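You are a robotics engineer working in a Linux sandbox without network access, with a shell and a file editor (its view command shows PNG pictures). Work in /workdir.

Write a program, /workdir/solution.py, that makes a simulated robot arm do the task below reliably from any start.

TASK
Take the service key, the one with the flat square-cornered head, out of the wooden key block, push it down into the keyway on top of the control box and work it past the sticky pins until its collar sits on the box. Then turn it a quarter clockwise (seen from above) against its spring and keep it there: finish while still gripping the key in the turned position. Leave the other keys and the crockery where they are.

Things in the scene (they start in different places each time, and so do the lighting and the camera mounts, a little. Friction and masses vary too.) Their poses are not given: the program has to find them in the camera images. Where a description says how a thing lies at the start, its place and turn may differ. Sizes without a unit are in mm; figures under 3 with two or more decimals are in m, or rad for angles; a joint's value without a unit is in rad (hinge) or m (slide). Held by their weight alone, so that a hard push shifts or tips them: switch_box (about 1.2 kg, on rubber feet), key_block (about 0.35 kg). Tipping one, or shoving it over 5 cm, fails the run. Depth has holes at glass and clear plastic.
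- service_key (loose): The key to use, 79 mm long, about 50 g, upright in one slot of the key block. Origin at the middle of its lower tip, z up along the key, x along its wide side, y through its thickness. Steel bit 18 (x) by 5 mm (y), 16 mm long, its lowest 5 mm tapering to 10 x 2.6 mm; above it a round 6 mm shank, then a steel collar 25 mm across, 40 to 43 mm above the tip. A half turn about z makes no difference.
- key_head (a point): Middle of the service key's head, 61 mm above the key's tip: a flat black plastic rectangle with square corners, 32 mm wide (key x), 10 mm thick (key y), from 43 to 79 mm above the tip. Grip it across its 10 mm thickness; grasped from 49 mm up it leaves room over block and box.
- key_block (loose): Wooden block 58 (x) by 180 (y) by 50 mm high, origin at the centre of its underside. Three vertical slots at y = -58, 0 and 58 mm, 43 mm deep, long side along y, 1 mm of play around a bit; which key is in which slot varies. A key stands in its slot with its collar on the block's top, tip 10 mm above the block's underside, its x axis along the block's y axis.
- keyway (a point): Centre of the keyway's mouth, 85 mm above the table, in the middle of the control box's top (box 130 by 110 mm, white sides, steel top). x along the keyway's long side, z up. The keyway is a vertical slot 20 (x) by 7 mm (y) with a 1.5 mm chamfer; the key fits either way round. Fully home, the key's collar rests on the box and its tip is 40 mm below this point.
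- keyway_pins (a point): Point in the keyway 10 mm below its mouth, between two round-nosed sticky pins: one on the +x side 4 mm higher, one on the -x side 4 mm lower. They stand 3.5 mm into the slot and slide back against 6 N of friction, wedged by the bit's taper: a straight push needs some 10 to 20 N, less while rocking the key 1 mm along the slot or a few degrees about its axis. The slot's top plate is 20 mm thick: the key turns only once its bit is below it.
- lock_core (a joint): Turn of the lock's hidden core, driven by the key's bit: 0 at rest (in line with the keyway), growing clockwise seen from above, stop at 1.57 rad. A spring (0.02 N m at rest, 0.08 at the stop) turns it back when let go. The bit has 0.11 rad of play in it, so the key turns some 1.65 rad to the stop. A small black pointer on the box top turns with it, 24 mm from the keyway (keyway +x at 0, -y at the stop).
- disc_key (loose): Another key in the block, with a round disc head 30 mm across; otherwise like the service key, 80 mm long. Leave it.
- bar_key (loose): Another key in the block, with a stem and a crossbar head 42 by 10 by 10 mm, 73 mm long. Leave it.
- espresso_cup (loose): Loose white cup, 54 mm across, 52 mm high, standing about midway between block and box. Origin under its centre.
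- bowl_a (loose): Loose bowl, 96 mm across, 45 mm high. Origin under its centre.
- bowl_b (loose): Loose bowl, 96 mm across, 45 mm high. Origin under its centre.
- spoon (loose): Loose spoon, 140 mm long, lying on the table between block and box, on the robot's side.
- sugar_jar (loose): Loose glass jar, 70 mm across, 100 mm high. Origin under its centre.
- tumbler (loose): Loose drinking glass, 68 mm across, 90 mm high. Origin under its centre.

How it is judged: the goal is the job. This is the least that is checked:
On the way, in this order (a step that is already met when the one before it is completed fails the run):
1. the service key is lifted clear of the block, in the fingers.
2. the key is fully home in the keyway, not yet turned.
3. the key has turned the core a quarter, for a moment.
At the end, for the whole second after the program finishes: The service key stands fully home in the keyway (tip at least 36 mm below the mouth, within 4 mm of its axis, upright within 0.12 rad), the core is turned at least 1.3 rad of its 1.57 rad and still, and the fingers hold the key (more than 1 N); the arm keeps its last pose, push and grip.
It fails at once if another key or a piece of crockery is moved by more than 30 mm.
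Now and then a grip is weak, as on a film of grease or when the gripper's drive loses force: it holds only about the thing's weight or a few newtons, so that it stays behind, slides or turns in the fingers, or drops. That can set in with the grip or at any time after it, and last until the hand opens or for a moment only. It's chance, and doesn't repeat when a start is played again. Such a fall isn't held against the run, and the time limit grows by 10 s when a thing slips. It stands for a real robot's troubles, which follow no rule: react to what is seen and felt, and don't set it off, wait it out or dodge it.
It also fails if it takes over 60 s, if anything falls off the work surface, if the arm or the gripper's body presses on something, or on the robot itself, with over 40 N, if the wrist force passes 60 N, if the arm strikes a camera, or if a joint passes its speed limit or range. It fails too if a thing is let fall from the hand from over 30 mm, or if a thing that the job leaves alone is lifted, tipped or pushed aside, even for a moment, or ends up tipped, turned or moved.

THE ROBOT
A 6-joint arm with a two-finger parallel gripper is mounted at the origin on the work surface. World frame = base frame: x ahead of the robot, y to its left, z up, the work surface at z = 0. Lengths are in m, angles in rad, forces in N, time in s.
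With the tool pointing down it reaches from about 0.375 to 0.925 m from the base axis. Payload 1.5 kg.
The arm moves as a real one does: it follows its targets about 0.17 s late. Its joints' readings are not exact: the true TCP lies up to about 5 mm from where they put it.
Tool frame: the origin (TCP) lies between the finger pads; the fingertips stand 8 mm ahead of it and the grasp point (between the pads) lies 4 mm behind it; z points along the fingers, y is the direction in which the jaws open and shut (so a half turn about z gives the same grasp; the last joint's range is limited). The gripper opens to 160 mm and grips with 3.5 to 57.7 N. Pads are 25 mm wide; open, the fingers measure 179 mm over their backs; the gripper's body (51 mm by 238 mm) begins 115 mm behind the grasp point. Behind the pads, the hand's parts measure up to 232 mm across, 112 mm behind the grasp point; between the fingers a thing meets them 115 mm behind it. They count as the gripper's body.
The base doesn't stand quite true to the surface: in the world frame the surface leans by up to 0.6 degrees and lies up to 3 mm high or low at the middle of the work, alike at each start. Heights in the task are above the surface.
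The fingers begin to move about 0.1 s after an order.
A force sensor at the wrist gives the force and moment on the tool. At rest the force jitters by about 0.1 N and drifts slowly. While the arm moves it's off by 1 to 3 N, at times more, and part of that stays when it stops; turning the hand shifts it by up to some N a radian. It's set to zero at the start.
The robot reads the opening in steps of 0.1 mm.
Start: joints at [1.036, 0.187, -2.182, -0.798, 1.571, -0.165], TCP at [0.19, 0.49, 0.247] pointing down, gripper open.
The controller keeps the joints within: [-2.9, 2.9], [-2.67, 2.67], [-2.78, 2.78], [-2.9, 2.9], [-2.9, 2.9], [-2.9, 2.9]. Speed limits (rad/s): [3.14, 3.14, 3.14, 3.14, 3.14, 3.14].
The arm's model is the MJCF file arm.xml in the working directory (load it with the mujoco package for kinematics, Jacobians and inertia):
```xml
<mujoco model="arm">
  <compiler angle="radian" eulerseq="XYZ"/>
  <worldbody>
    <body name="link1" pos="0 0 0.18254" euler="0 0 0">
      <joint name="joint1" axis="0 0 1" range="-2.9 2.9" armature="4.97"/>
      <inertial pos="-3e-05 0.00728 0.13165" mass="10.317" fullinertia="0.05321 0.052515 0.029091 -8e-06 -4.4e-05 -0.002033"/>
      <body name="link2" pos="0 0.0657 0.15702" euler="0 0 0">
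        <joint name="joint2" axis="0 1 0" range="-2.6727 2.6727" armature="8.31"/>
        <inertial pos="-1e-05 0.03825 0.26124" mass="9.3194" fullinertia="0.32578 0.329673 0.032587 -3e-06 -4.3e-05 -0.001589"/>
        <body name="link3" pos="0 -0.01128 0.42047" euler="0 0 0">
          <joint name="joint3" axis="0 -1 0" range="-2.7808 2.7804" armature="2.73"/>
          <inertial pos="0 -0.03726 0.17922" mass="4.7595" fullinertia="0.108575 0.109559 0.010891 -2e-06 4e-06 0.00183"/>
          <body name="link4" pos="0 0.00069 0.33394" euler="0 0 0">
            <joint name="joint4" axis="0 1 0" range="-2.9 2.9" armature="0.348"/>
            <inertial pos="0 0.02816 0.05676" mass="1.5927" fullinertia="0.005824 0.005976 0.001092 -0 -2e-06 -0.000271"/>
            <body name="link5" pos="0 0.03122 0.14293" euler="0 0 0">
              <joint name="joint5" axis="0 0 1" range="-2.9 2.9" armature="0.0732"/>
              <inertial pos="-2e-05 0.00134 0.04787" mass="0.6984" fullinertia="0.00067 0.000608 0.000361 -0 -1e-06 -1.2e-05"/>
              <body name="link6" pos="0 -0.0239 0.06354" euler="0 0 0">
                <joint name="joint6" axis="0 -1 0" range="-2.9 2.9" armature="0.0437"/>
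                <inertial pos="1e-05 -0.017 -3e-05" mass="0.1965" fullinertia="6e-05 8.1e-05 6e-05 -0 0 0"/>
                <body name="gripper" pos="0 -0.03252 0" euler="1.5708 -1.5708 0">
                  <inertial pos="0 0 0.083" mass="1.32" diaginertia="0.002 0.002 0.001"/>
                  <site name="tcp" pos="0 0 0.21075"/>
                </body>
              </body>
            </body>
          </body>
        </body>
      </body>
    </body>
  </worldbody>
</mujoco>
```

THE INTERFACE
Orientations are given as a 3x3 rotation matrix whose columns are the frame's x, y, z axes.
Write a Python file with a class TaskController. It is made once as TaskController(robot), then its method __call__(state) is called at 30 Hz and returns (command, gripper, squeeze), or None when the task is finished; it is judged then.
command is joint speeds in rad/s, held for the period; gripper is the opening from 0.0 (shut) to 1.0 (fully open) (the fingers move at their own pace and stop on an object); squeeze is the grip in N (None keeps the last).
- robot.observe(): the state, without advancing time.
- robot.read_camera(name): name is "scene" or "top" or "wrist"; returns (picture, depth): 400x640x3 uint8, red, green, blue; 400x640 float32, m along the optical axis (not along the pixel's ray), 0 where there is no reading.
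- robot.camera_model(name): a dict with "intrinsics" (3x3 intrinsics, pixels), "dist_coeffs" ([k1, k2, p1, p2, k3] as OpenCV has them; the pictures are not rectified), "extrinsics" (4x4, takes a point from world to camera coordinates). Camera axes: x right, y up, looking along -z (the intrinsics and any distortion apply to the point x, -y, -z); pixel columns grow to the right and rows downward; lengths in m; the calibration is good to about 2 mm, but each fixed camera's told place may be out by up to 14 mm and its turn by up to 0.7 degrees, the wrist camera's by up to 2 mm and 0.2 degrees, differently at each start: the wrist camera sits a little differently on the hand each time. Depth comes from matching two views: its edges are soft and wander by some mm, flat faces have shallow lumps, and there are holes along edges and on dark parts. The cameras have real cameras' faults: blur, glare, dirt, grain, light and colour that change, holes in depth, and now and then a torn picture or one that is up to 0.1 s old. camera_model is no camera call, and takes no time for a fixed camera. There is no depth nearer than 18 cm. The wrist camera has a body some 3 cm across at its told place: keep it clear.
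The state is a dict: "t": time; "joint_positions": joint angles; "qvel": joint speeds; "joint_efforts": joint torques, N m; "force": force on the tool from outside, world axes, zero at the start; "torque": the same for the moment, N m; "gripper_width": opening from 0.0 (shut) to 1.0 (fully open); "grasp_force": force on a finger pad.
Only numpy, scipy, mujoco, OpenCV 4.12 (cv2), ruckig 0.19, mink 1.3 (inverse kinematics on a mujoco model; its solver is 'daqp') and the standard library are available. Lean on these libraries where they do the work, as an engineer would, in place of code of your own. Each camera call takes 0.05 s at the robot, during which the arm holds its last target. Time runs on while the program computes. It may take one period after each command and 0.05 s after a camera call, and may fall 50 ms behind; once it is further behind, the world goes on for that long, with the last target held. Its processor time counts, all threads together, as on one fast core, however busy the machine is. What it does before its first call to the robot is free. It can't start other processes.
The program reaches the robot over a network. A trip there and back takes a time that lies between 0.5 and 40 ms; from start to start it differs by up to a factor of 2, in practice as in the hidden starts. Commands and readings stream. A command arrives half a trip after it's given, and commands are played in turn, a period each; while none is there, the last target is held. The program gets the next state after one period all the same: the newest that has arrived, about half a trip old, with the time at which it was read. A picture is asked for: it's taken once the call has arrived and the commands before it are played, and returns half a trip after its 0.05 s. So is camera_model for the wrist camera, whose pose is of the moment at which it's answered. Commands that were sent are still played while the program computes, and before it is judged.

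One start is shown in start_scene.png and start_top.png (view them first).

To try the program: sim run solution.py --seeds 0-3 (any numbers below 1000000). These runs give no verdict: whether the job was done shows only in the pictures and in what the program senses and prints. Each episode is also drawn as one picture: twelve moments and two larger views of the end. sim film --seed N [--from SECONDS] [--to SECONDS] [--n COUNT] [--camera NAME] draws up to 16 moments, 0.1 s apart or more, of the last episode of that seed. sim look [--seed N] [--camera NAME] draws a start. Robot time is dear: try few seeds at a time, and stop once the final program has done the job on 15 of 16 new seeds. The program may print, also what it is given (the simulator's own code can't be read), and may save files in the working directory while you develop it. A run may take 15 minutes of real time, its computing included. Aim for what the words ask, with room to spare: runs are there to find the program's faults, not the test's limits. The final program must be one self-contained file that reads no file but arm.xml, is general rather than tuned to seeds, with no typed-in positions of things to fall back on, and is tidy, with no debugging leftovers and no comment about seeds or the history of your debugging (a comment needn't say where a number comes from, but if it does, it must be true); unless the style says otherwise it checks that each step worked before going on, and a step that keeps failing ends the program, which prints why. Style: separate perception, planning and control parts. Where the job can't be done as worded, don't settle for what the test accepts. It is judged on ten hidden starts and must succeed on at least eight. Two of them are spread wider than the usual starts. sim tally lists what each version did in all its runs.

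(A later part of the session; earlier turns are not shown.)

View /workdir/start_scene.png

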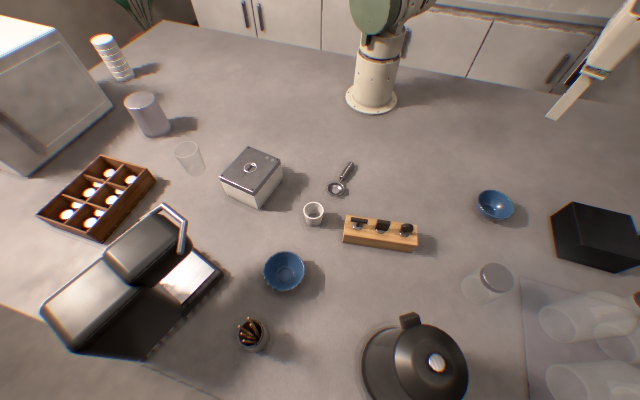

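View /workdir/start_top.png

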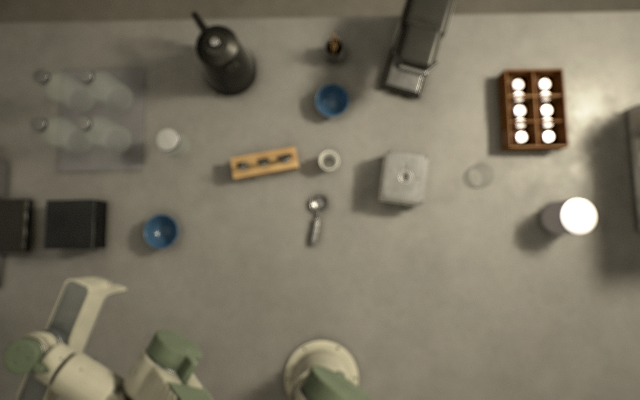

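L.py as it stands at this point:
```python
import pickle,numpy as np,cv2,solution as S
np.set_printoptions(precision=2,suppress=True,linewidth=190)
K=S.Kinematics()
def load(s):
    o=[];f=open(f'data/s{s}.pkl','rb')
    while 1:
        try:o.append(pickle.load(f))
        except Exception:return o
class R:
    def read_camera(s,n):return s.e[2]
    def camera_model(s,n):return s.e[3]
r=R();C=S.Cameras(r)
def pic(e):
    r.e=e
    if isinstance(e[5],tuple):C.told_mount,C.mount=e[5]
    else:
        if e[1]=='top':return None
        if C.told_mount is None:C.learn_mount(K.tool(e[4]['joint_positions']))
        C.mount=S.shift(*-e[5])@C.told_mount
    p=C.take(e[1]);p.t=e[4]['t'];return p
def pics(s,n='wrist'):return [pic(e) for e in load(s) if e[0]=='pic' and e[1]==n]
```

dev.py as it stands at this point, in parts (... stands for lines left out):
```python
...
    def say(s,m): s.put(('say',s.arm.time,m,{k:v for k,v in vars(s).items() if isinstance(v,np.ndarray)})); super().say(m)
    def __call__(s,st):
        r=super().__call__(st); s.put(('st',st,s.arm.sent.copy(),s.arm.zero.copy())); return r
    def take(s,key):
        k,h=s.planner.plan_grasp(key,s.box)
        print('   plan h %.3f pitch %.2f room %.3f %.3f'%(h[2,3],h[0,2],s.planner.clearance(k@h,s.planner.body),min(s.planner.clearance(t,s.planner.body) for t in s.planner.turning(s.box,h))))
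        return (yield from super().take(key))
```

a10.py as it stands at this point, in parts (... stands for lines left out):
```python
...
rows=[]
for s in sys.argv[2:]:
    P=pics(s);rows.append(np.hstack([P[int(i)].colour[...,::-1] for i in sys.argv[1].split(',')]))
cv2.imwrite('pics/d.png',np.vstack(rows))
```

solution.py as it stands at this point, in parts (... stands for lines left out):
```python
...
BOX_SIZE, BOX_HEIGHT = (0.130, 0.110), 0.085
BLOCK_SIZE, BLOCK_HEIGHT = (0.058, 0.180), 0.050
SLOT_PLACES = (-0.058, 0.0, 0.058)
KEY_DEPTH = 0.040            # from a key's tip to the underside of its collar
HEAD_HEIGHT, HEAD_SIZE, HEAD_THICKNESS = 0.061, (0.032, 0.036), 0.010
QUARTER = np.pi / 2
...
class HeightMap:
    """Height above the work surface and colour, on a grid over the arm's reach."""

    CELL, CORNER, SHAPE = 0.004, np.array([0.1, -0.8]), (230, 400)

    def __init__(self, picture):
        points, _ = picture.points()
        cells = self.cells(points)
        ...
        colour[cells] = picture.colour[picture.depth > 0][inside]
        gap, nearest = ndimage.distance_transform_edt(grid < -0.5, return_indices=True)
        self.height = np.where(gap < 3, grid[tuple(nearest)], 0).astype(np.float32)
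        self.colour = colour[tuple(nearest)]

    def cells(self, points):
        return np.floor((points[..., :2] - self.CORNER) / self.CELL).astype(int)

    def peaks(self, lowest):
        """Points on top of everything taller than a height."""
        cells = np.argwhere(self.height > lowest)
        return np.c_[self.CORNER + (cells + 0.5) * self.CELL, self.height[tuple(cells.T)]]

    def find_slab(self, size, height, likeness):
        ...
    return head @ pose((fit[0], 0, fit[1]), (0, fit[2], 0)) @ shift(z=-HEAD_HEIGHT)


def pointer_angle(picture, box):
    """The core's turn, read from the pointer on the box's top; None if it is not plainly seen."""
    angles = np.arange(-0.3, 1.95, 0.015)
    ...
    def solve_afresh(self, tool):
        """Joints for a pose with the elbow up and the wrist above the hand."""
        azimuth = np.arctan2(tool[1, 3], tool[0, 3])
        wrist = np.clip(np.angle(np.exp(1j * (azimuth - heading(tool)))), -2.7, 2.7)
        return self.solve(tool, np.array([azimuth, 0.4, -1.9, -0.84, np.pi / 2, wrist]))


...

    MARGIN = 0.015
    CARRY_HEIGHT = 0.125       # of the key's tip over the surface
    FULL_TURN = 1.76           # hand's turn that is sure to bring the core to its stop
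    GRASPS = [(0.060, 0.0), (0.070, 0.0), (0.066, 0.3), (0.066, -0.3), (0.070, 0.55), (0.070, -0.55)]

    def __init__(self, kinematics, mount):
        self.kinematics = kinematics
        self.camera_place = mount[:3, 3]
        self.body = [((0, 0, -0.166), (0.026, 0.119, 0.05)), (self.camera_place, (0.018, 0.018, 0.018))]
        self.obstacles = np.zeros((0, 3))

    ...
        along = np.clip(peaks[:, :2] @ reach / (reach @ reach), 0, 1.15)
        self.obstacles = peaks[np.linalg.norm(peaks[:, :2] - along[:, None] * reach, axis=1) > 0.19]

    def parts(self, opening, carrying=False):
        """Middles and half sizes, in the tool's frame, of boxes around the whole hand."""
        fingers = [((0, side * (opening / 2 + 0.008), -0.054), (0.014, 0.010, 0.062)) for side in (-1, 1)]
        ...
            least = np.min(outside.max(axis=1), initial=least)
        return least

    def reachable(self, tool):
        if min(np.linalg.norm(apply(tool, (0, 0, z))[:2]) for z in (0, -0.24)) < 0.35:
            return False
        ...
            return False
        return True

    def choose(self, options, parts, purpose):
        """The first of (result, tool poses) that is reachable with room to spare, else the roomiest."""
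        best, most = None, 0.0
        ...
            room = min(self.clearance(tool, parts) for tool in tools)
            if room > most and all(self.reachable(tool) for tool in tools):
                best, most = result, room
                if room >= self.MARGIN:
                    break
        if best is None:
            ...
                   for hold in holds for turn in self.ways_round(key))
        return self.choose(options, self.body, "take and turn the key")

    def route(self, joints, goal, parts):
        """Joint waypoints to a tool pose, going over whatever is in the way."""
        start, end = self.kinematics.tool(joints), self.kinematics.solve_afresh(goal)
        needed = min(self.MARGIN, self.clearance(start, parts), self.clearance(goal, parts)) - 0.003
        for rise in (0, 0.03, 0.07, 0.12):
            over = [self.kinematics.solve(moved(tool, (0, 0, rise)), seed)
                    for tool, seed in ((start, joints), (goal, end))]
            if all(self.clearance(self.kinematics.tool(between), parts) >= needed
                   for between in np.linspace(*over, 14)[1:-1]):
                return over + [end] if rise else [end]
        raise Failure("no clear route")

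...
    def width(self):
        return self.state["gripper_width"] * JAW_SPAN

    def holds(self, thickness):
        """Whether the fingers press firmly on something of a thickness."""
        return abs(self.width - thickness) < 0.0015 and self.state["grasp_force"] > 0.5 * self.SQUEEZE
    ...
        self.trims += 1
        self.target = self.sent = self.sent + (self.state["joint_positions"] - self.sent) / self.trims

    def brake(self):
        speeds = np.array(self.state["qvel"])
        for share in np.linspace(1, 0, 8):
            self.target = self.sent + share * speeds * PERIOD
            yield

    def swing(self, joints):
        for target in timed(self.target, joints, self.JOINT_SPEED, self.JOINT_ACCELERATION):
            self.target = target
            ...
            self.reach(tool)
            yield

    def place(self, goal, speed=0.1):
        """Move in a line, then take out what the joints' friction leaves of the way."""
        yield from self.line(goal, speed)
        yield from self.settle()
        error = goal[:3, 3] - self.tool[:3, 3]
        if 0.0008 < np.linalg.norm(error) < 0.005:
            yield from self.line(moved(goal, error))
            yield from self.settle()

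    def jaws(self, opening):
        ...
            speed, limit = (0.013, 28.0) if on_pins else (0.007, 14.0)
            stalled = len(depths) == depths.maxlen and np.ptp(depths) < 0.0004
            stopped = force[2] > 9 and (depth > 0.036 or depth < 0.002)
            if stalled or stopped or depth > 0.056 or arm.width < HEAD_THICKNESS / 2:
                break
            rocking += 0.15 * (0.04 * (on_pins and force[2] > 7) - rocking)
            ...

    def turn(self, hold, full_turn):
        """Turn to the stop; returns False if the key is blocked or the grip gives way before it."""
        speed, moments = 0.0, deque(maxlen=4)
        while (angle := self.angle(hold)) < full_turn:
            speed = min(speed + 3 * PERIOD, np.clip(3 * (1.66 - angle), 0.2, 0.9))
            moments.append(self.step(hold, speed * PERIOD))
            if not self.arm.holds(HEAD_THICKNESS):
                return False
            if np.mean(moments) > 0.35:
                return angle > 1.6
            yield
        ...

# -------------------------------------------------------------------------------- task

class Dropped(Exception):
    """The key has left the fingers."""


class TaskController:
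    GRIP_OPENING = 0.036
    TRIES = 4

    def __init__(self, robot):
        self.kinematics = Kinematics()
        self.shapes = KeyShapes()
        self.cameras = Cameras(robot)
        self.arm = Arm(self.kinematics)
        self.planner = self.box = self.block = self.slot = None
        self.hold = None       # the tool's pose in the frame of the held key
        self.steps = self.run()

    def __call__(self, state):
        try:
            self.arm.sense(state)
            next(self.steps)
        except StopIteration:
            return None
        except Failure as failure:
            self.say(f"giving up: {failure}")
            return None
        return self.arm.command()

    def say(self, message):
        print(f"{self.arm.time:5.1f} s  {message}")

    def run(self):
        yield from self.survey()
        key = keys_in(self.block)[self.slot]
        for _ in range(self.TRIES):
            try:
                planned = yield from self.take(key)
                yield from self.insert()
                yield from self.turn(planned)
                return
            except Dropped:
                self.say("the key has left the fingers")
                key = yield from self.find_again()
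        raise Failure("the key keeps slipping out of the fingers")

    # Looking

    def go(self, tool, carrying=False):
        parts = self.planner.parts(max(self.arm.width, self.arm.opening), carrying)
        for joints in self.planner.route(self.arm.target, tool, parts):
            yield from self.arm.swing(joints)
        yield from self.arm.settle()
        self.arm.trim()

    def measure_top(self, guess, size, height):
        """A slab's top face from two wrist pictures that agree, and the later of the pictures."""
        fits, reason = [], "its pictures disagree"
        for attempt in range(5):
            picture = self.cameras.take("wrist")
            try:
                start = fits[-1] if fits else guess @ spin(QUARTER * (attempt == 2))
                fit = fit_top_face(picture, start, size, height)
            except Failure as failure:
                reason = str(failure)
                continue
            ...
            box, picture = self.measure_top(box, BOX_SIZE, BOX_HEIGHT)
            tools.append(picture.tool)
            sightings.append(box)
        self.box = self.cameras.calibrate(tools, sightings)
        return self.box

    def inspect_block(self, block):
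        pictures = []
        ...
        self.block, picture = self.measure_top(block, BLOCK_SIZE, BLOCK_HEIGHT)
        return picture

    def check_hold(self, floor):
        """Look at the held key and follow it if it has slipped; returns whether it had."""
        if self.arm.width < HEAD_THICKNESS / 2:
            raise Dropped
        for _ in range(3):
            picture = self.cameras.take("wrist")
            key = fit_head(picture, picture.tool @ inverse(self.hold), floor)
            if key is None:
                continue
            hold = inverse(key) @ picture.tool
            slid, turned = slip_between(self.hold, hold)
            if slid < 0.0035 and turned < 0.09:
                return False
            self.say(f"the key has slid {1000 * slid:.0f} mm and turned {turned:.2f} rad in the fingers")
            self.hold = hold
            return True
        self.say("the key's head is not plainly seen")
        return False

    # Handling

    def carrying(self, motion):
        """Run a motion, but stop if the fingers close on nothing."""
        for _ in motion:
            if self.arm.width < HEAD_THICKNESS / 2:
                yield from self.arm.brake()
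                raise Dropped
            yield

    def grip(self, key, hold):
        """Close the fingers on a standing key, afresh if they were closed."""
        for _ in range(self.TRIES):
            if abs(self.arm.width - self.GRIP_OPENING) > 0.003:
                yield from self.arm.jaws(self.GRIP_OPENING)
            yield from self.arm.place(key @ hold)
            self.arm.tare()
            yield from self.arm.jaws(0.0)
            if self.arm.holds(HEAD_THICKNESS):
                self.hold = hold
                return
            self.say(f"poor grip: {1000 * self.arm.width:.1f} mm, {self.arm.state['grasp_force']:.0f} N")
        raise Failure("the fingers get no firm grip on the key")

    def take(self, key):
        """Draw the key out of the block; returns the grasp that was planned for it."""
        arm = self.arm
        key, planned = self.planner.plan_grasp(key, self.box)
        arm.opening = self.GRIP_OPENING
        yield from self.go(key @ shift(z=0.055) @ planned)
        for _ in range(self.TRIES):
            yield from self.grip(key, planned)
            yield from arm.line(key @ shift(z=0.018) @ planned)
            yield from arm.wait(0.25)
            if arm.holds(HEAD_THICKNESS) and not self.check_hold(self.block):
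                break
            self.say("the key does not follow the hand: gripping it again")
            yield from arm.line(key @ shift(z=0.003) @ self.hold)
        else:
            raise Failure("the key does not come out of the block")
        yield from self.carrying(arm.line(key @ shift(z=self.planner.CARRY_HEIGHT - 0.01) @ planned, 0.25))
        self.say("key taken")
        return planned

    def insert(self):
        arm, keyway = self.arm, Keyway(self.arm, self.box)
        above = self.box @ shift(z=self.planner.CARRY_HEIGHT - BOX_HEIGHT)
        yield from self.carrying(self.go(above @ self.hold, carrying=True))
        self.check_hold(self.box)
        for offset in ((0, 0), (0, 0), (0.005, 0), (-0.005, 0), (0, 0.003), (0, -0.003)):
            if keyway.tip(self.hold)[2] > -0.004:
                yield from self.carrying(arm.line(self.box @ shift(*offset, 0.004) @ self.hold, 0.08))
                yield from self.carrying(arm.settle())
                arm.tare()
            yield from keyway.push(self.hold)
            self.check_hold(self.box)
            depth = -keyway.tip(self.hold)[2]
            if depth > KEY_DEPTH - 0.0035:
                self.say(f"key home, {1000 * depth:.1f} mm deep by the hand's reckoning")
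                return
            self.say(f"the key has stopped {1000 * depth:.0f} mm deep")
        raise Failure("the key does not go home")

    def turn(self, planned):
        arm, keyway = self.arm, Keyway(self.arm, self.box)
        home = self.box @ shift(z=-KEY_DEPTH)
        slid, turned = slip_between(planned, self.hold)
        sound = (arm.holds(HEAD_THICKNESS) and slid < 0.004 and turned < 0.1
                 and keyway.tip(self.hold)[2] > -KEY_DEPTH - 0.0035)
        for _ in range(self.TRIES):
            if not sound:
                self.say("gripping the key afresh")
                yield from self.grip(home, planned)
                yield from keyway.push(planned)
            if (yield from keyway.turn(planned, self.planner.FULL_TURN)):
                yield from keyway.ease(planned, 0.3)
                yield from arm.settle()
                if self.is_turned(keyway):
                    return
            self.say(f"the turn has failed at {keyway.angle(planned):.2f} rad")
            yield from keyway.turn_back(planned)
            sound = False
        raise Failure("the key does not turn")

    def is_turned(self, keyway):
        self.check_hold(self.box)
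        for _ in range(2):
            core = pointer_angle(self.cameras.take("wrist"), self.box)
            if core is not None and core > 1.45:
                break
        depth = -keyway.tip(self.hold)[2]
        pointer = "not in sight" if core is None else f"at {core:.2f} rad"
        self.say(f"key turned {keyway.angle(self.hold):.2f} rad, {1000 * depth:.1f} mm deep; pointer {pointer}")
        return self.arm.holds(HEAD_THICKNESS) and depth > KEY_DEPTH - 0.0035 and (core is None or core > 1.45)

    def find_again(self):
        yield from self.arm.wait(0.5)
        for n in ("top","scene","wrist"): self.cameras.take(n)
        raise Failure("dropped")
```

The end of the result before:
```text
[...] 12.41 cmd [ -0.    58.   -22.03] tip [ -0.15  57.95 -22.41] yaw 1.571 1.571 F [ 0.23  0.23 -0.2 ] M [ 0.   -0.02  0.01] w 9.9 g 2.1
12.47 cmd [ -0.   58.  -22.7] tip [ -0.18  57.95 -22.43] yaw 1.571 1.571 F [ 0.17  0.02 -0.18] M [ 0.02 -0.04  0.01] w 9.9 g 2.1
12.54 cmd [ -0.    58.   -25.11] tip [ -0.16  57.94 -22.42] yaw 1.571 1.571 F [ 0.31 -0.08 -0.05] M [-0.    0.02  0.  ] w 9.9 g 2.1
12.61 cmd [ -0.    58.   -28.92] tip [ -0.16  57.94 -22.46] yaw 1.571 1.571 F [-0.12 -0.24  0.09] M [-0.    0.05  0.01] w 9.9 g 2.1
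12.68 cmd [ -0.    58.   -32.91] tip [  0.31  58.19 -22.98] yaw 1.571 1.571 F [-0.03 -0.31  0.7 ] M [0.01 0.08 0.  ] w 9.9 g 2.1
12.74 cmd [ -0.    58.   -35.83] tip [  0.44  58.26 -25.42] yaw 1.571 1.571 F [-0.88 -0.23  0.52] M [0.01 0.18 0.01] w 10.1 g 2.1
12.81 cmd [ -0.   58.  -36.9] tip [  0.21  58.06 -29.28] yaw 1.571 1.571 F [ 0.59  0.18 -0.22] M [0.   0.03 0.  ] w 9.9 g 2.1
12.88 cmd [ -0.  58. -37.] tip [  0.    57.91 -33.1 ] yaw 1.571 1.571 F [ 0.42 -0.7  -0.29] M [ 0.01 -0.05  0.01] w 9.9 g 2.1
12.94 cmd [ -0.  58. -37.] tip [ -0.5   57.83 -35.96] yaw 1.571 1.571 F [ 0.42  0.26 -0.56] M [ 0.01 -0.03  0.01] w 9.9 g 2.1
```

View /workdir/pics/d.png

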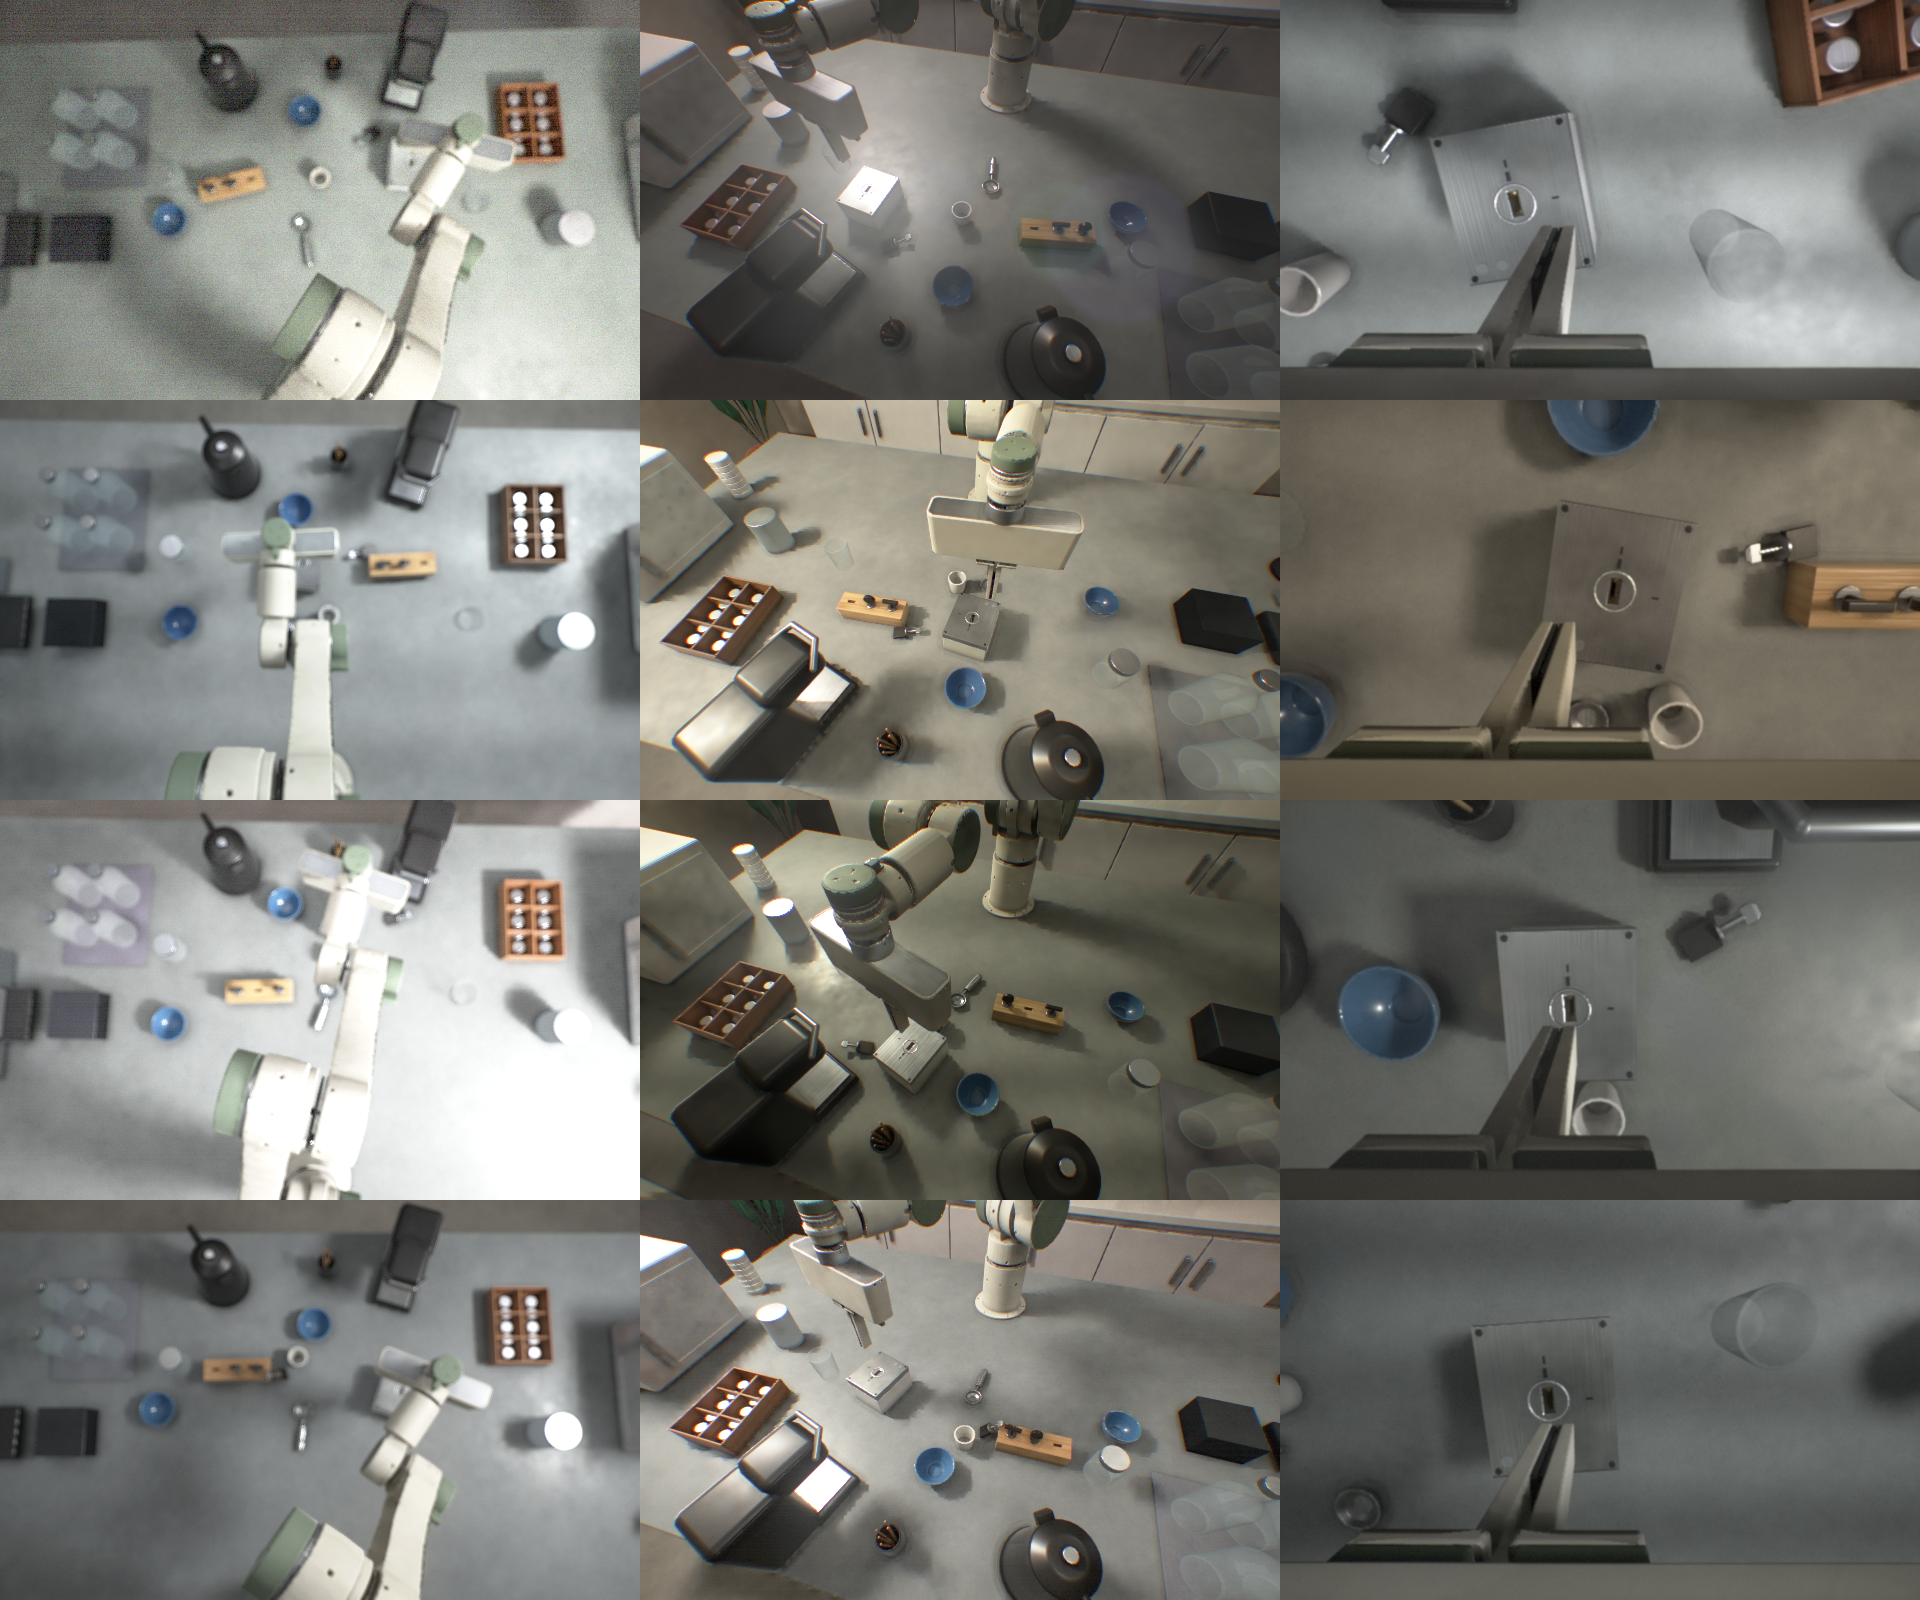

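```bash
cd /workdir; cp solution.py v1.py; python - <<'E'
s=open('solution.py').read()
def rep(a,b):
    global s
    assert s.count(a)==1,(s.count(a),a)
    s=s.replace(a,b)
def between(a,b,new):
    global s
    i=s.index(a);j=s.index(b,i) if b else len(s)
    s=s[:i]+new+s[j:]

rep("KEY_DEPTH = 0.040 ","KEY_LENGTH = 0.079\nKEY_DEPTH = 0.040 ")
rep('''        self.colour = colour[tuple(nearest)]
''','''        self.colour = colour[tuple(nearest)]
        self.blind = ndimage.binary_dilation(gap >= 3, iterations=3)
''')
rep('''        """Points on top of everything taller than a height."""
        cells = np.argwhere(self.height > lowest)
        return np.c_[self.CORNER + (cells + 0.5) * self.CELL, self.height[tuple(cells.T)]]''','''        """Points on top of everything taller than a height; holes in the depth count as glasses."""
        height = np.maximum(self.height, self.blind * self.GLASS_HEIGHT)
        cells = np.argwhere(height > lowest)
        return np.c_[self.CORNER + (cells + 0.5) * self.CELL, height[tuple(cells.T)]]''')
rep("(230, 400)\n","(230, 400)\n    GLASS_HEIGHT = 0.095\n")

rep('''def pointer_angle(''','''def standing_key(picture, mouth):
    """Frame of a key that stands in a slot, given the frame of the slot's mouth; None if it is empty."""
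    points, _ = picture.points(mouth)
    head = points[np.all(np.abs(points - (0, 0, 0.056)) < (0.026, 0.012, 0.026), axis=1)]
    if len(head) < 100:
        return None
    return mouth @ shift(z=max(np.percentile(head[:, 2], 75) - KEY_LENGTH, -KEY_DEPTH))


class FallenKey:
    """Finds the service key where it lies on a level face, on its collar and its head or its tip."""

    CELL, REACH, HALF = 0.0015, 0.24, 46
    PITCHES = (np.arctan2(0.0075, 0.036), -np.arctan2(0.010, 0.035))

    def __init__(self):
        x, y, z = np.mgrid[-0.016:0.0161:0.0005, -0.0125:0.0126:0.0005, 0:0.0791:0.0005]
        radius = np.hypot(x, y)
        solid = (((z < 0.016) & (np.abs(x) < np.minimum(0.005 + 0.8 * z, 0.009)) & (np.abs(y) < 0.0026))
                 | (radius < 0.0031) | ((np.abs(z - 0.0415) < 0.0016) & (radius < 0.0126))
                 | ((z > 0.043) & (np.abs(y) < 0.0051)))
        solid = np.c_[x[solid], y[solid], z[solid]]
        self.rests = []     # the key's pose over the spot under its head, and the heights it then shows
        for pitch in self.PITCHES:
            key = pose(rotvec=(0, pitch + QUARTER, 0)) @ spin(QUARTER) @ shift(z=-HEAD_HEIGHT)
            key = moved(key, (0, 0, -apply(key, solid)[:, 2].min()))
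            points = apply(key, solid)
            relief = np.zeros((2 * self.HALF + 1,) * 2, np.float32)
            cells = np.round(points[:, :2] / self.CELL).astype(int) + self.HALF
            np.maximum.at(relief, tuple(cells.T), points[:, 2].astype(np.float32))
            self.rests.append((key, cv2.GaussianBlur(relief, (0, 0), 1.0)))

    def relief_at(self, relief, places):
        return ndimage.map_coordinates(relief, np.moveaxis(places, -1, 0) / self.CELL + self.HALF, order=1)

    def find(self, picture, floor):
        """The frame on the floor under the head, x away from the tip, and the key's pose; or None."""
        points, _ = picture.points(floor)
        points = points[(np.abs(points[:, :2]).max(axis=1) < self.REACH) & (np.abs(points[:, 2]) < 0.032)]
        coarse = 2 * self.CELL
        size = round(2 * self.REACH / coarse)
        cells = ((points[:, :2] + self.REACH) / coarse).astype(int) @ (size, 1)
        counts, sums = (np.bincount(cells, weights, size * size).reshape(size, size).astype(np.float32)
                        for weights in (None, points[:, 2]))
        seen, heights = (counts > 0).astype(np.float32), sums / np.maximum(counts, 1)
        grid = np.moveaxis(np.mgrid[-24:25, -24:25], 0, -1) * coarse
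        best_cost, best = np.inf, None
        for (key, relief), angle in itertools.product(self.rests, np.radians(np.arange(0, 360, 12))):
            shape = self.relief_at(relief, grid @ spin(angle)[:2, :2])
            near = ndimage.binary_dilation(shape > 0.001, iterations=2).astype(np.float32)
            gain = cv2.filter2D(heights, -1, 2 * shape, borderType=cv2.BORDER_CONSTANT) \\
                - cv2.filter2D(heights ** 2, -1, near, borderType=cv2.BORDER_CONSTANT) \\
                - cv2.filter2D(seen, -1, shape ** 2, borderType=cv2.BORDER_CONSTANT) * 0.5
            cost = 0.5 - gain / np.sum(shape ** 2)
            cell = np.unravel_index(cost.argmin(), cost.shape)
            if cost[cell] < best_cost:
                best_cost, best = cost[cell], (key, relief, (np.array(cell) + 0.5) * coarse - self.REACH, angle)
        if best_cost > 0.45:
            return None
        key, relief, place, angle = best
        spot = shift(*place) @ spin(angle)
        points = apply(inverse(spot), points)
        points = points[rectangle_distance(points[:, 0] + 0.021, points[:, 1], (0.092, 0.046)) < 0]

        def misfit(fit):
            return self.relief_at(relief, (points[:, :2] - fit[:2]) @ spin(fit[2])[:2, :2]) - points[:, 2]

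        result = least_squares(misfit, np.zeros(3), loss="soft_l1", f_scale=0.001,
                               x_scale=(0.002, 0.002, 0.05), max_nfev=20)
        if np.mean(np.abs(result.fun)) > 0.002:
            return None
        spot = floor @ spot @ shift(*result.x[:2]) @ spin(result.x[2])
        return spot, spot @ key


def things_around(picture, spot):
    """Points on everything that stands near a fallen key, but for the key itself."""
    points, _ = picture.points(spot, step=3)
    beside = rectangle_distance(points[:, 0] + 0.021, points[:, 1], (0.090, 0.042)) > 0
    return apply(spot, points[beside & (points[:, 2] > 0.005) & (points[:, 2] < 0.11)])


def pointer_angle(''')

rep('''np.exp(1j * (azimuth - heading(tool)))), -2.7, 2.7)
        return self.solve(tool, np.array([azimuth, 0.4, -1.9, -0.84, np.pi / 2, wrist]))''','''np.exp(1j * (azimuth - twist))), -2.7, 2.7)
        joints = self.solve(tool, np.array([azimuth, 0.4, -1.9, -0.84, QUARTER, wrist]))
        if joints[2] > 0 or not 0.2 < joints[4] < np.pi - 0.2:
            raise Failure("a pose is out of the arm's reach")
        return joints''')
rep('''        wrist = np.clip(np.angle''','''        twist = np.arctan2(tool[1, 0] + tool[0, 1], tool[0, 0] - tool[1, 1])
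        wrist = np.clip(np.angle''')
rep("FULL_TURN = 1.76 ","FULL_TURN = 1.74 ")
rep('''        self.body = [((0, 0, -0.166), (0.026, 0.119, 0.05)), (self.camera_place, (0.018, 0.018, 0.018))]''','''        self.body = [((0, 0, -0.166), (0.026, 0.119, 0.05)), ((0, 0, -0.26), (0.05, 0.05, 0.05)),
                     (self.camera_place, (0.018, 0.018, 0.018))]''')
between("    def parts(self, opening","    def reachable",'''    def parts(self, opening, hold=None):
        """Middles and half sizes, in the tool's frame, of boxes around the hand and a key in it."""
        parts = self.body + [((0, side * (opening / 2 + half), z), (0.0135, half, length)) for side in (-1, 1)
                             for z, length, half in ((-0.005, 0.013, 0.005), (-0.067, 0.049, 0.010))]
        if hold is not None:
            parts += [(apply(inverse(hold), (0, 0, z)), (0.013, 0.013, 0.013)) for z in (0.012, 0.036)]
        return parts

    def clearance(self, tool, parts):
        """Room between the parts and the obstacles, each of which is solid down to the surface."""
        least, to_tool = 0.1, inverse(tool)
        for middle, half in parts:
            centre = apply(tool, middle)
            extent = np.abs(tool[:3, :3]) @ half + least
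            points = self.obstacles[np.all(np.abs(self.obstacles[:, :2] - centre[:2]) < extent[:2], axis=1)]
            points[:, 2] = np.minimum(points[:, 2], centre[2])
            outside = np.abs(apply(to_tool, points) - middle) - half
            least = np.min(outside.max(axis=1), initial=least)
        return least

''')
rep('''    def route(self''','''    def plan_pickup(self, spot, key, box, opening):
        """For a fallen key: a leaning grasp across its head's width, from which it can be stood in the keyway.

        Returns the key's frame, the way round that it is to go in, and the tool's pose in that frame.
        """
        options = []
        for lean, flip, turn in itertools.product((0.7, 0.55, 0.85, 0.4, 0.25, 0.1), (0, np.pi), (0, np.pi)):
            tool = (spot @ pose((0.002, 0, 0.002), (0, lean, 0)) @ spin(np.pi) @ DOWN
                    @ shift(0.0125, 0, -0.008) @ spin(flip))
            hold = inverse(key @ spin(turn)) @ tool
            if hold[2, 2] < -0.25:
                seating = [box @ shift(z=z) @ hold for z in (self.CARRY_HEIGHT - BOX_HEIGHT, -KEY_DEPTH)]
                if self.clearance(seating[1], self.body) > 0.005 and all(map(self.reachable, seating)):
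                    options.append(((key @ spin(turn), hold), [tool, moved(tool, (0, 0, 0.04))]))
        return self.choose(options, self.parts(opening), "pick up the fallen key", enough=0.004)

    def route(self''')
rep("def choose(self, options, parts, purpose):","def choose(self, options, parts, purpose, enough=MARGIN):")
rep("if room >= self.MARGIN:","if room >= enough:")
between("            if all(self.clearance(self.kinematics.tool(between)","                return over",'''            tools = [self.kinematics.tool(between) for between in np.linspace(*over, 14)[1:-1]]
            if all(tool[2, 3] > lowest and self.clearance(tool, parts) >= needed for tool in tools):
''')
rep('''        for rise in (0, 0.03''','''        lowest = min(start[2, 3], goal[2, 3]) - 0.015
        for rise in (0, 0.03''')
between("    def brake(self):","    def swing(","")
rep('''    def place(self, goal, speed=0.1):
        """Move in a line, then take out what the joints' friction leaves of the way."""
        yield from self.line(goal, speed)
''','''    def place(self, goal, speed=0.1):
        """Move in a line that should be free, then take out what the joints' friction leaves of the way."""
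        self.tare()
        for _ in self.line(goal, speed):
            if np.linalg.norm(self.wrenches[-1][0] - self.zero[0]) > 15:
                raise Failure("the hand has met something on its way to the key")
            yield
''')
rep("depth > 0.056 or arm.width < HEAD_THICKNESS / 2:","depth > 0.056 or arm.empty:")
rep('''    def holds(self''','''    @property
    def empty(self):
        return self.width < HEAD_THICKNESS / 2

    def holds(self''')
rep("moments = 0.0, deque(maxlen=4)","moments = 0.0, deque(maxlen=14)")
rep("if np.mean(moments) > 0.35:","if moments[-1] - min(moments) > 0.3:")

between("class Dropped(",None,'''class Dropped(Exception):
    """The key has left the fingers."""


class TaskController:
    GRIP_OPENING, PICKUP_OPENING = 0.036, 0.044
    HOME_TOLERANCE = 0.0035
    TRIES = 4

    def __init__(self, robot):
        self.kinematics = Kinematics()
        self.shapes = KeyShapes()
        self.fallen_key = FallenKey()
        self.cameras = Cameras(robot)
        self.arm = Arm(self.kinematics)
        self.planner = self.keyway = None
        self.box = self.block = None     # frames of their top faces
        self.slot = None                 # index of the service key's slot
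        self.planned = None              # the tool's pose in the key's frame, as planned for the turn
        self.hold = None                 # the same, as the key is held now
        self.last_held = None            # where the tool was when the key was last felt
        self.steps = self.run()

    def __call__(self, state):
        try:
            self.arm.sense(state)
            if self.arm.opening == 0 and not self.arm.empty:
                self.last_held = self.arm.tool[:3, 3]
            next(self.steps)
        except StopIteration:
            return None
        except Failure as failure:
            self.say(f"giving up: {failure}")
            return None
        return self.arm.command()

    def say(self, message):
        print(f"{self.arm.time:5.1f} s  {message}")

    def run(self):
        yield from self.survey()
        fetch = self.take()
        for _ in range(self.TRIES):
            try:
                yield from fetch
                yield from self.insert()
                yield from self.turn()
                return
            except Dropped:
                self.say("the key has left the fingers")
                fetch = self.recover()
        raise Failure("the key keeps slipping out of the fingers")

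    def go(self, tool, hold=None):
        parts = self.planner.parts(max(self.arm.width, self.arm.opening), hold)
        for joints in self.planner.route(self.arm.target, tool, parts):
            yield from self.arm.swing(joints)
        yield from self.arm.settle()
        self.arm.trim()

    # Looking

'''+s[s.index("    def measure_top("):s.index("    def check_hold(")]+'''    def check_hold(self, floor):
        """Look at the held key and follow it if it has slipped; returns whether it had."""
        if self.arm.empty:
            raise Dropped
        if self.held_crosswise():
            return False
        for _ in range(3):
            picture = self.cameras.take("wrist")
            key = fit_head(picture, picture.tool @ inverse(self.hold), floor)
            if key is None:
                continue
            hold = inverse(key) @ picture.tool
            slid, turned = slip_between(self.hold, hold)
            if slid < 0.0035 and turned < 0.09:
                return False
            self.say(f"the key has slid {1000 * slid:.0f} mm and turned {turned:.2f} rad in the fingers")
            self.hold = hold
            return True
        self.say("the key's head is not plainly seen")
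        return False

    def held_crosswise(self):
        return abs(self.hold[0, 1]) > 0.5

    def depth(self):
        return -self.keyway.tip(self.hold)[2]

    def is_turned(self):
        self.check_hold(self.box)
        for _ in range(2):
            core = pointer_angle(self.cameras.take("wrist"), self.box)
            if core is not None and core > 1.45:
                break
        yield from self.arm.wait(0.1)
        pointer = "not in sight" if core is None else f"at {core:.2f} rad"
        self.say(f"key turned {self.keyway.angle(self.hold):.2f} rad, {1000 * self.depth():.1f} mm deep, "
                 f"gripped with {self.arm.state['grasp_force']:.0f} N; pointer {pointer}")
        return (self.arm.holds(HEAD_THICKNESS) and self.depth() > KEY_DEPTH - self.HOME_TOLERANCE
                and (core is None or core > 1.45))

    # Handling

    def grip(self, key, hold, opening=GRIP_OPENING, thickness=HEAD_THICKNESS, speed=0.1):
        """Bring the open fingers around the key and close them firmly."""
        for _ in range(self.TRIES):
            if abs(self.arm.width - opening) > 0.003:
                yield from self.arm.jaws(opening)
            yield from self.arm.place(key @ hold, speed)
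            self.arm.tare()
            yield from self.arm.jaws(0.0)
            if self.arm.empty:
                raise Dropped
            if self.arm.holds(thickness):
                self.hold = hold
                return
            self.say(f"poor grip: {1000 * self.arm.width:.1f} mm, {self.arm.state['grasp_force']:.0f} N")
        raise Failure("the fingers get no firm grip on the key")

    def withdraw(self):
        """Let go of the key, if it is held, and take the fingers up out of its way."""
        yield from self.arm.jaws(self.arm.width + self.GRIP_OPENING - HEAD_THICKNESS)
        yield from self.arm.line(moved(self.arm.aim, (0, 0, 0.045)))

    def take(self):
        """Draw the key out of the block, first a little way to see that it follows the hand."""
        arm = self.arm
        key, self.planned = self.planner.plan_grasp(keys_in(self.block)[self.slot], self.box)
        arm.opening = self.GRIP_OPENING
        yield from self.go(key @ shift(z=0.055) @ self.planned)
        for _ in range(self.TRIES):
            yield from self.grip(key, self.planned)
            yield from arm.line(key @ shift(z=0.018) @ self.planned)
            yield from arm.wait(0.25)
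            if not self.check_hold(self.block) and arm.holds(HEAD_THICKNESS):
                break
            self.say("the key is not held firmly: setting it down to grip it again")
            yield from arm.line(key @ shift(z=0.003) @ self.hold)
        else:
            raise Failure("the key does not come out of the block")
        yield from arm.line(key @ shift(z=self.planner.CARRY_HEIGHT - 0.01) @ self.planned, 0.25)
        if arm.empty:
            raise Dropped
        self.say("key taken")

    def insert(self):
        """Bring the held key to the keyway, unless it is in already, and push it home."""
        arm = self.arm
        if np.linalg.norm(self.keyway.tip(self.hold)) > 0.045:
            above = self.box @ shift(z=self.planner.CARRY_HEIGHT - BOX_HEIGHT)
            yield from self.go(above @ self.hold, self.hold)
        self.check_hold(self.box)
        for offset in ((0, 0), (0, 0), (0, 0.003), (0, -0.003), (0.005, 0), (-0.005, 0)):
            if self.depth() < 0.004:
                yield from arm.line(self.box @ shift(*offset, 0.004) @ self.hold, 0.08)
                yield from arm.settle()
                arm.tare()
            elif not self.held_crosswise() and not arm.holds(HEAD_THICKNESS):
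                yield from self.regrip()
            yield from self.keyway.push(self.hold)
            self.check_hold(self.box)
            if self.depth() > KEY_DEPTH - self.HOME_TOLERANCE:
                self.say(f"key home, {1000 * self.depth():.1f} mm deep by the hand's reckoning")
                return
            self.say(f"the key has stopped {1000 * self.depth():.0f} mm deep")
        raise Failure("the key does not go home")

    def regrip(self):
        """Let go of the key in the keyway, see how high it stands and grip it as planned."""
        self.say("gripping the key afresh")
        height = -min(self.depth(), KEY_DEPTH)
        yield from self.withdraw()
        self.arm.opening = self.GRIP_OPENING
        yield from self.go(self.box @ shift(z=height + 0.055) @ self.planned)
        for _ in range(3):
            key = standing_key(self.cameras.take("wrist"), self.box)
            if key is not None:
                yield from self.grip(key, self.planned)
                return
        raise Dropped

    def turn(self):
        """Turn the key to its stop, gripping it afresh first if it has slipped."""
        slid, turned = slip_between(self.planned, self.hold)
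        sound = (self.arm.holds(HEAD_THICKNESS) and slid < 0.004 and turned < 0.1
                 and self.depth() < KEY_DEPTH + self.HOME_TOLERANCE)
        for _ in range(self.TRIES):
            if not sound:
                yield from self.regrip()
                yield from self.insert()
            hold = self.hold
            if (yield from self.keyway.turn(hold, self.planner.FULL_TURN)):
                yield from self.keyway.ease(hold, 0.3)
                yield from self.arm.settle()
                if (yield from self.is_turned()):
                    return
            self.say(f"the turn has failed at {self.keyway.angle(hold):.2f} rad")
            yield from self.keyway.turn_back(hold)
            sound = False
        raise Failure("the key does not turn")

    def recover(self):
        """Look for the key, nearest where it was last held first, and take hold of it again."""
        yield from self.withdraw()
        self.arm.opening = JAW_SPAN
        slot = keys_in(self.block)[self.slot] @ shift(z=KEY_DEPTH)
        places = [self.box[:2, 3], slot[:2, 3], (self.box + slot)[:2, 3] / 2]
        places.sort(key=lambda place: np.linalg.norm(place - self.last_held[:2]))
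        for place in places:
            picture = yield from self.look_down_at(place)
            if standing_key(picture, slot) is not None:
                self.say("the key stands in the block")
                yield from self.look_at_block(self.block)
                return (yield from self.take())
            key = standing_key(picture, self.box)
            if key is not None:
                self.say("the key stands in the keyway")
                self.arm.opening = self.GRIP_OPENING
                yield from self.go(key @ shift(z=0.055) @ self.planned)
                return (yield from self.grip(key, self.planned))
            for level in (0, BOX_HEIGHT):
                found = self.find_fallen(picture, place, level)
                if found is not None:
                    return (yield from self.pick_up(found[0][:2, 3], level))
        raise Failure("the fallen key is nowhere to be seen lying free")

    def look_down_at(self, place):
        target = shift(*place, BLOCK_HEIGHT) @ spin(np.arctan2(place[1], place[0]))
        yield from self.go(self.planner.lookout(target, (0.13, 0.17, 0.22)))
        return self.cameras.take("wrist")

    def find_fallen(self, picture, place, level):
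        return self.fallen_key.find(picture, fit_surface(picture.points(step=5)[0]) @ shift(*place, level))

    def pick_up(self, place, level):
        """Look at a fallen key from straight above and lift it by the edges of its head."""
        self.say(f"the key lies at {np.round(place, 3)}")
        picture = yield from self.look_down_at(place)
        found = self.find_fallen(picture, place, level)
        if found is None:
            raise Failure("the fallen key cannot be made out")
        spot, key = found
        self.planner.add_close_view(things_around(picture, spot), spot)
        key, hold = self.planner.plan_pickup(spot, key, self.box, self.PICKUP_OPENING)
        self.arm.opening = self.PICKUP_OPENING
        yield from self.go(moved(key @ hold, (0, 0, 0.13 - level)))
        yield from self.arm.line(moved(key @ hold, (0, 0, 0.02)))
        yield from self.grip(key, hold, self.PICKUP_OPENING, HEAD_SIZE[0], speed=0.03)
        yield from self.arm.line(moved(key @ hold, (0, 0, 0.16 - level)))
        if self.arm.empty:
            raise Dropped
        self.say("key picked up")
''')
rep('''        self.box = self.cameras.calibrate(tools, sightings)
''','''        self.box = self.cameras.calibrate(tools, sightings)
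        self.keyway = Keyway(self.arm, self.box)
''')
rep('''    def parts(self, opening''','''    def add_close_view(self, peaks, spot):
        """Replace the rough obstacles right around a spot with ones seen from near by."""
        far = np.linalg.norm(self.obstacles[:, :2] - spot[:2, 3], axis=1) > 0.06
        self.obstacles = np.r_[self.obstacles[far], peaks]

    def parts(self, opening''')
open('solution.py','w').write(s)
d=open('dev.py').read()
d=d.replace("def take(s,key):","def take(s):").replace("plan_grasp(key,","plan_grasp(S.keys_in(s.block)[s.slot],").replace("super().take(key)","super().take()")
open('dev.py','w').write(d)
E
cat > a13.py <<'E'
from L import *
import sys,time
F=S.FallenKey();ims=[]
for s in sys.argv[1:]:
    V={}
    for e in load(s):
        if e[0]=='say':V.update(e[3])
    for p in (pics(s)[-1],pics(s)[0],pics(s)[5]):
      for lv in (0,.085):
        t=time.process_time();fl=S.fit_surface(p.points(step=5)[0])@S.shift(*p.tool[:2,3],lv);f=F.find(p,fl);print(s,lv,None if f is None else (f[0][:3,3]*1000,S.heading(f[0]),f[1][2,2]),round(time.process_time()-t,2))
        if f is not None:
            im=p.colour[...,::-1].copy();uv=p.pixels(S.apply(f[1],[(-.016,.005,.043),(.016,.005,.043),(.016,.005,.079),(-.016,.005,.079),(0,0,0)]))
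            c=uv.mean(0).astype(int);im=cv2.resize(cv2.getRectSubPix(im,(120,120),tuple(map(float,c))),None,fx=4,fy=4,interpolation=cv2.INTER_CUBIC)
            for q in uv:cv2.circle(im,tuple(((q-c+60)*4).astype(int)),3,(0,0,255),-1)
            ims.append(im)
cv2.imwrite('pics/d.png',np.hstack(ims))
E
sed -i 's/^        if best_cost > 0.45:/        print("cost",best_cost)\n&/; s/^        if np.mean(np.abs(result.fun)) > 0.002:/        print("res",np.mean(np.abs(result.fun)))\n&/' solution.py; python a13.py 16 17 18 19; sed -i '/print("cost"/d;/print("res"/d' solution.py
```

View /workdir/pics/d.png

```text
cost 0.12721038
res 0.0023475497526287705
16 0 None 0.81
cost 0.48688364
16 0.085 None 0.67
cost 0.358818
res 0.0063680098809114185
16 0 None 0.7
cost 0.45737725
16 0.085 None 0.67
cost 0.35273075
res 0.00582101353181197
16 0 None 0.74
cost 0.4715925
16 0.085 None 0.65
cost 0.15141901
res 0.0026453582624765175
17 0 None 1.0
cost 0.4825598
17 0.085 None 0.85
cost 0.34495986
res 0.006986959102146562
17 0 None 1.01
cost 0.46415213
17 0.085 None 0.92
cost 0.3567477
res 0.005227011041783713
17 0 None 1.04
cost 0.44037563
res 0.004926333989912524
17 0.085 None 0.86
cost 0.10274556
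res 0.0016233823778913656
18 0 (array([ 724.29, -209.5 ,    2.94]), np.float64(1.8024665831931395), np.float64(-0.21025359147339256)) 1.04
cost 0.48423377
18 0.085 None 0.84
cost 0.36999422
res 0.00819840724200023
18 0 None 0.88
cost 0.47143194
18 0.085 None 0.78
cost 0.31061035
res 0.004672385202718961
18 0 None 0.9
cost 0.47991505
18 0.085 None 0.85
cost 0.43208653
res 0.0027205479739873303
19 0 None 0.67
cost 0.48386595
19 0.085 None 0.66
cost 0.43881407
res 0.0014374346987375765
19 0 (array([ 589.15, -295.51,    5.09]), np.float64(-0.3649112591839993), np.float64(0.279350991783429)) 0.68
cost 0.46882343
19 0.085 None 0.67
cost 0.3744341
res 0.003501198257269628
19 0 None 0.73
cost 0.4493689
res 0.0032186796036141226
19 0.085 None 0.69
```

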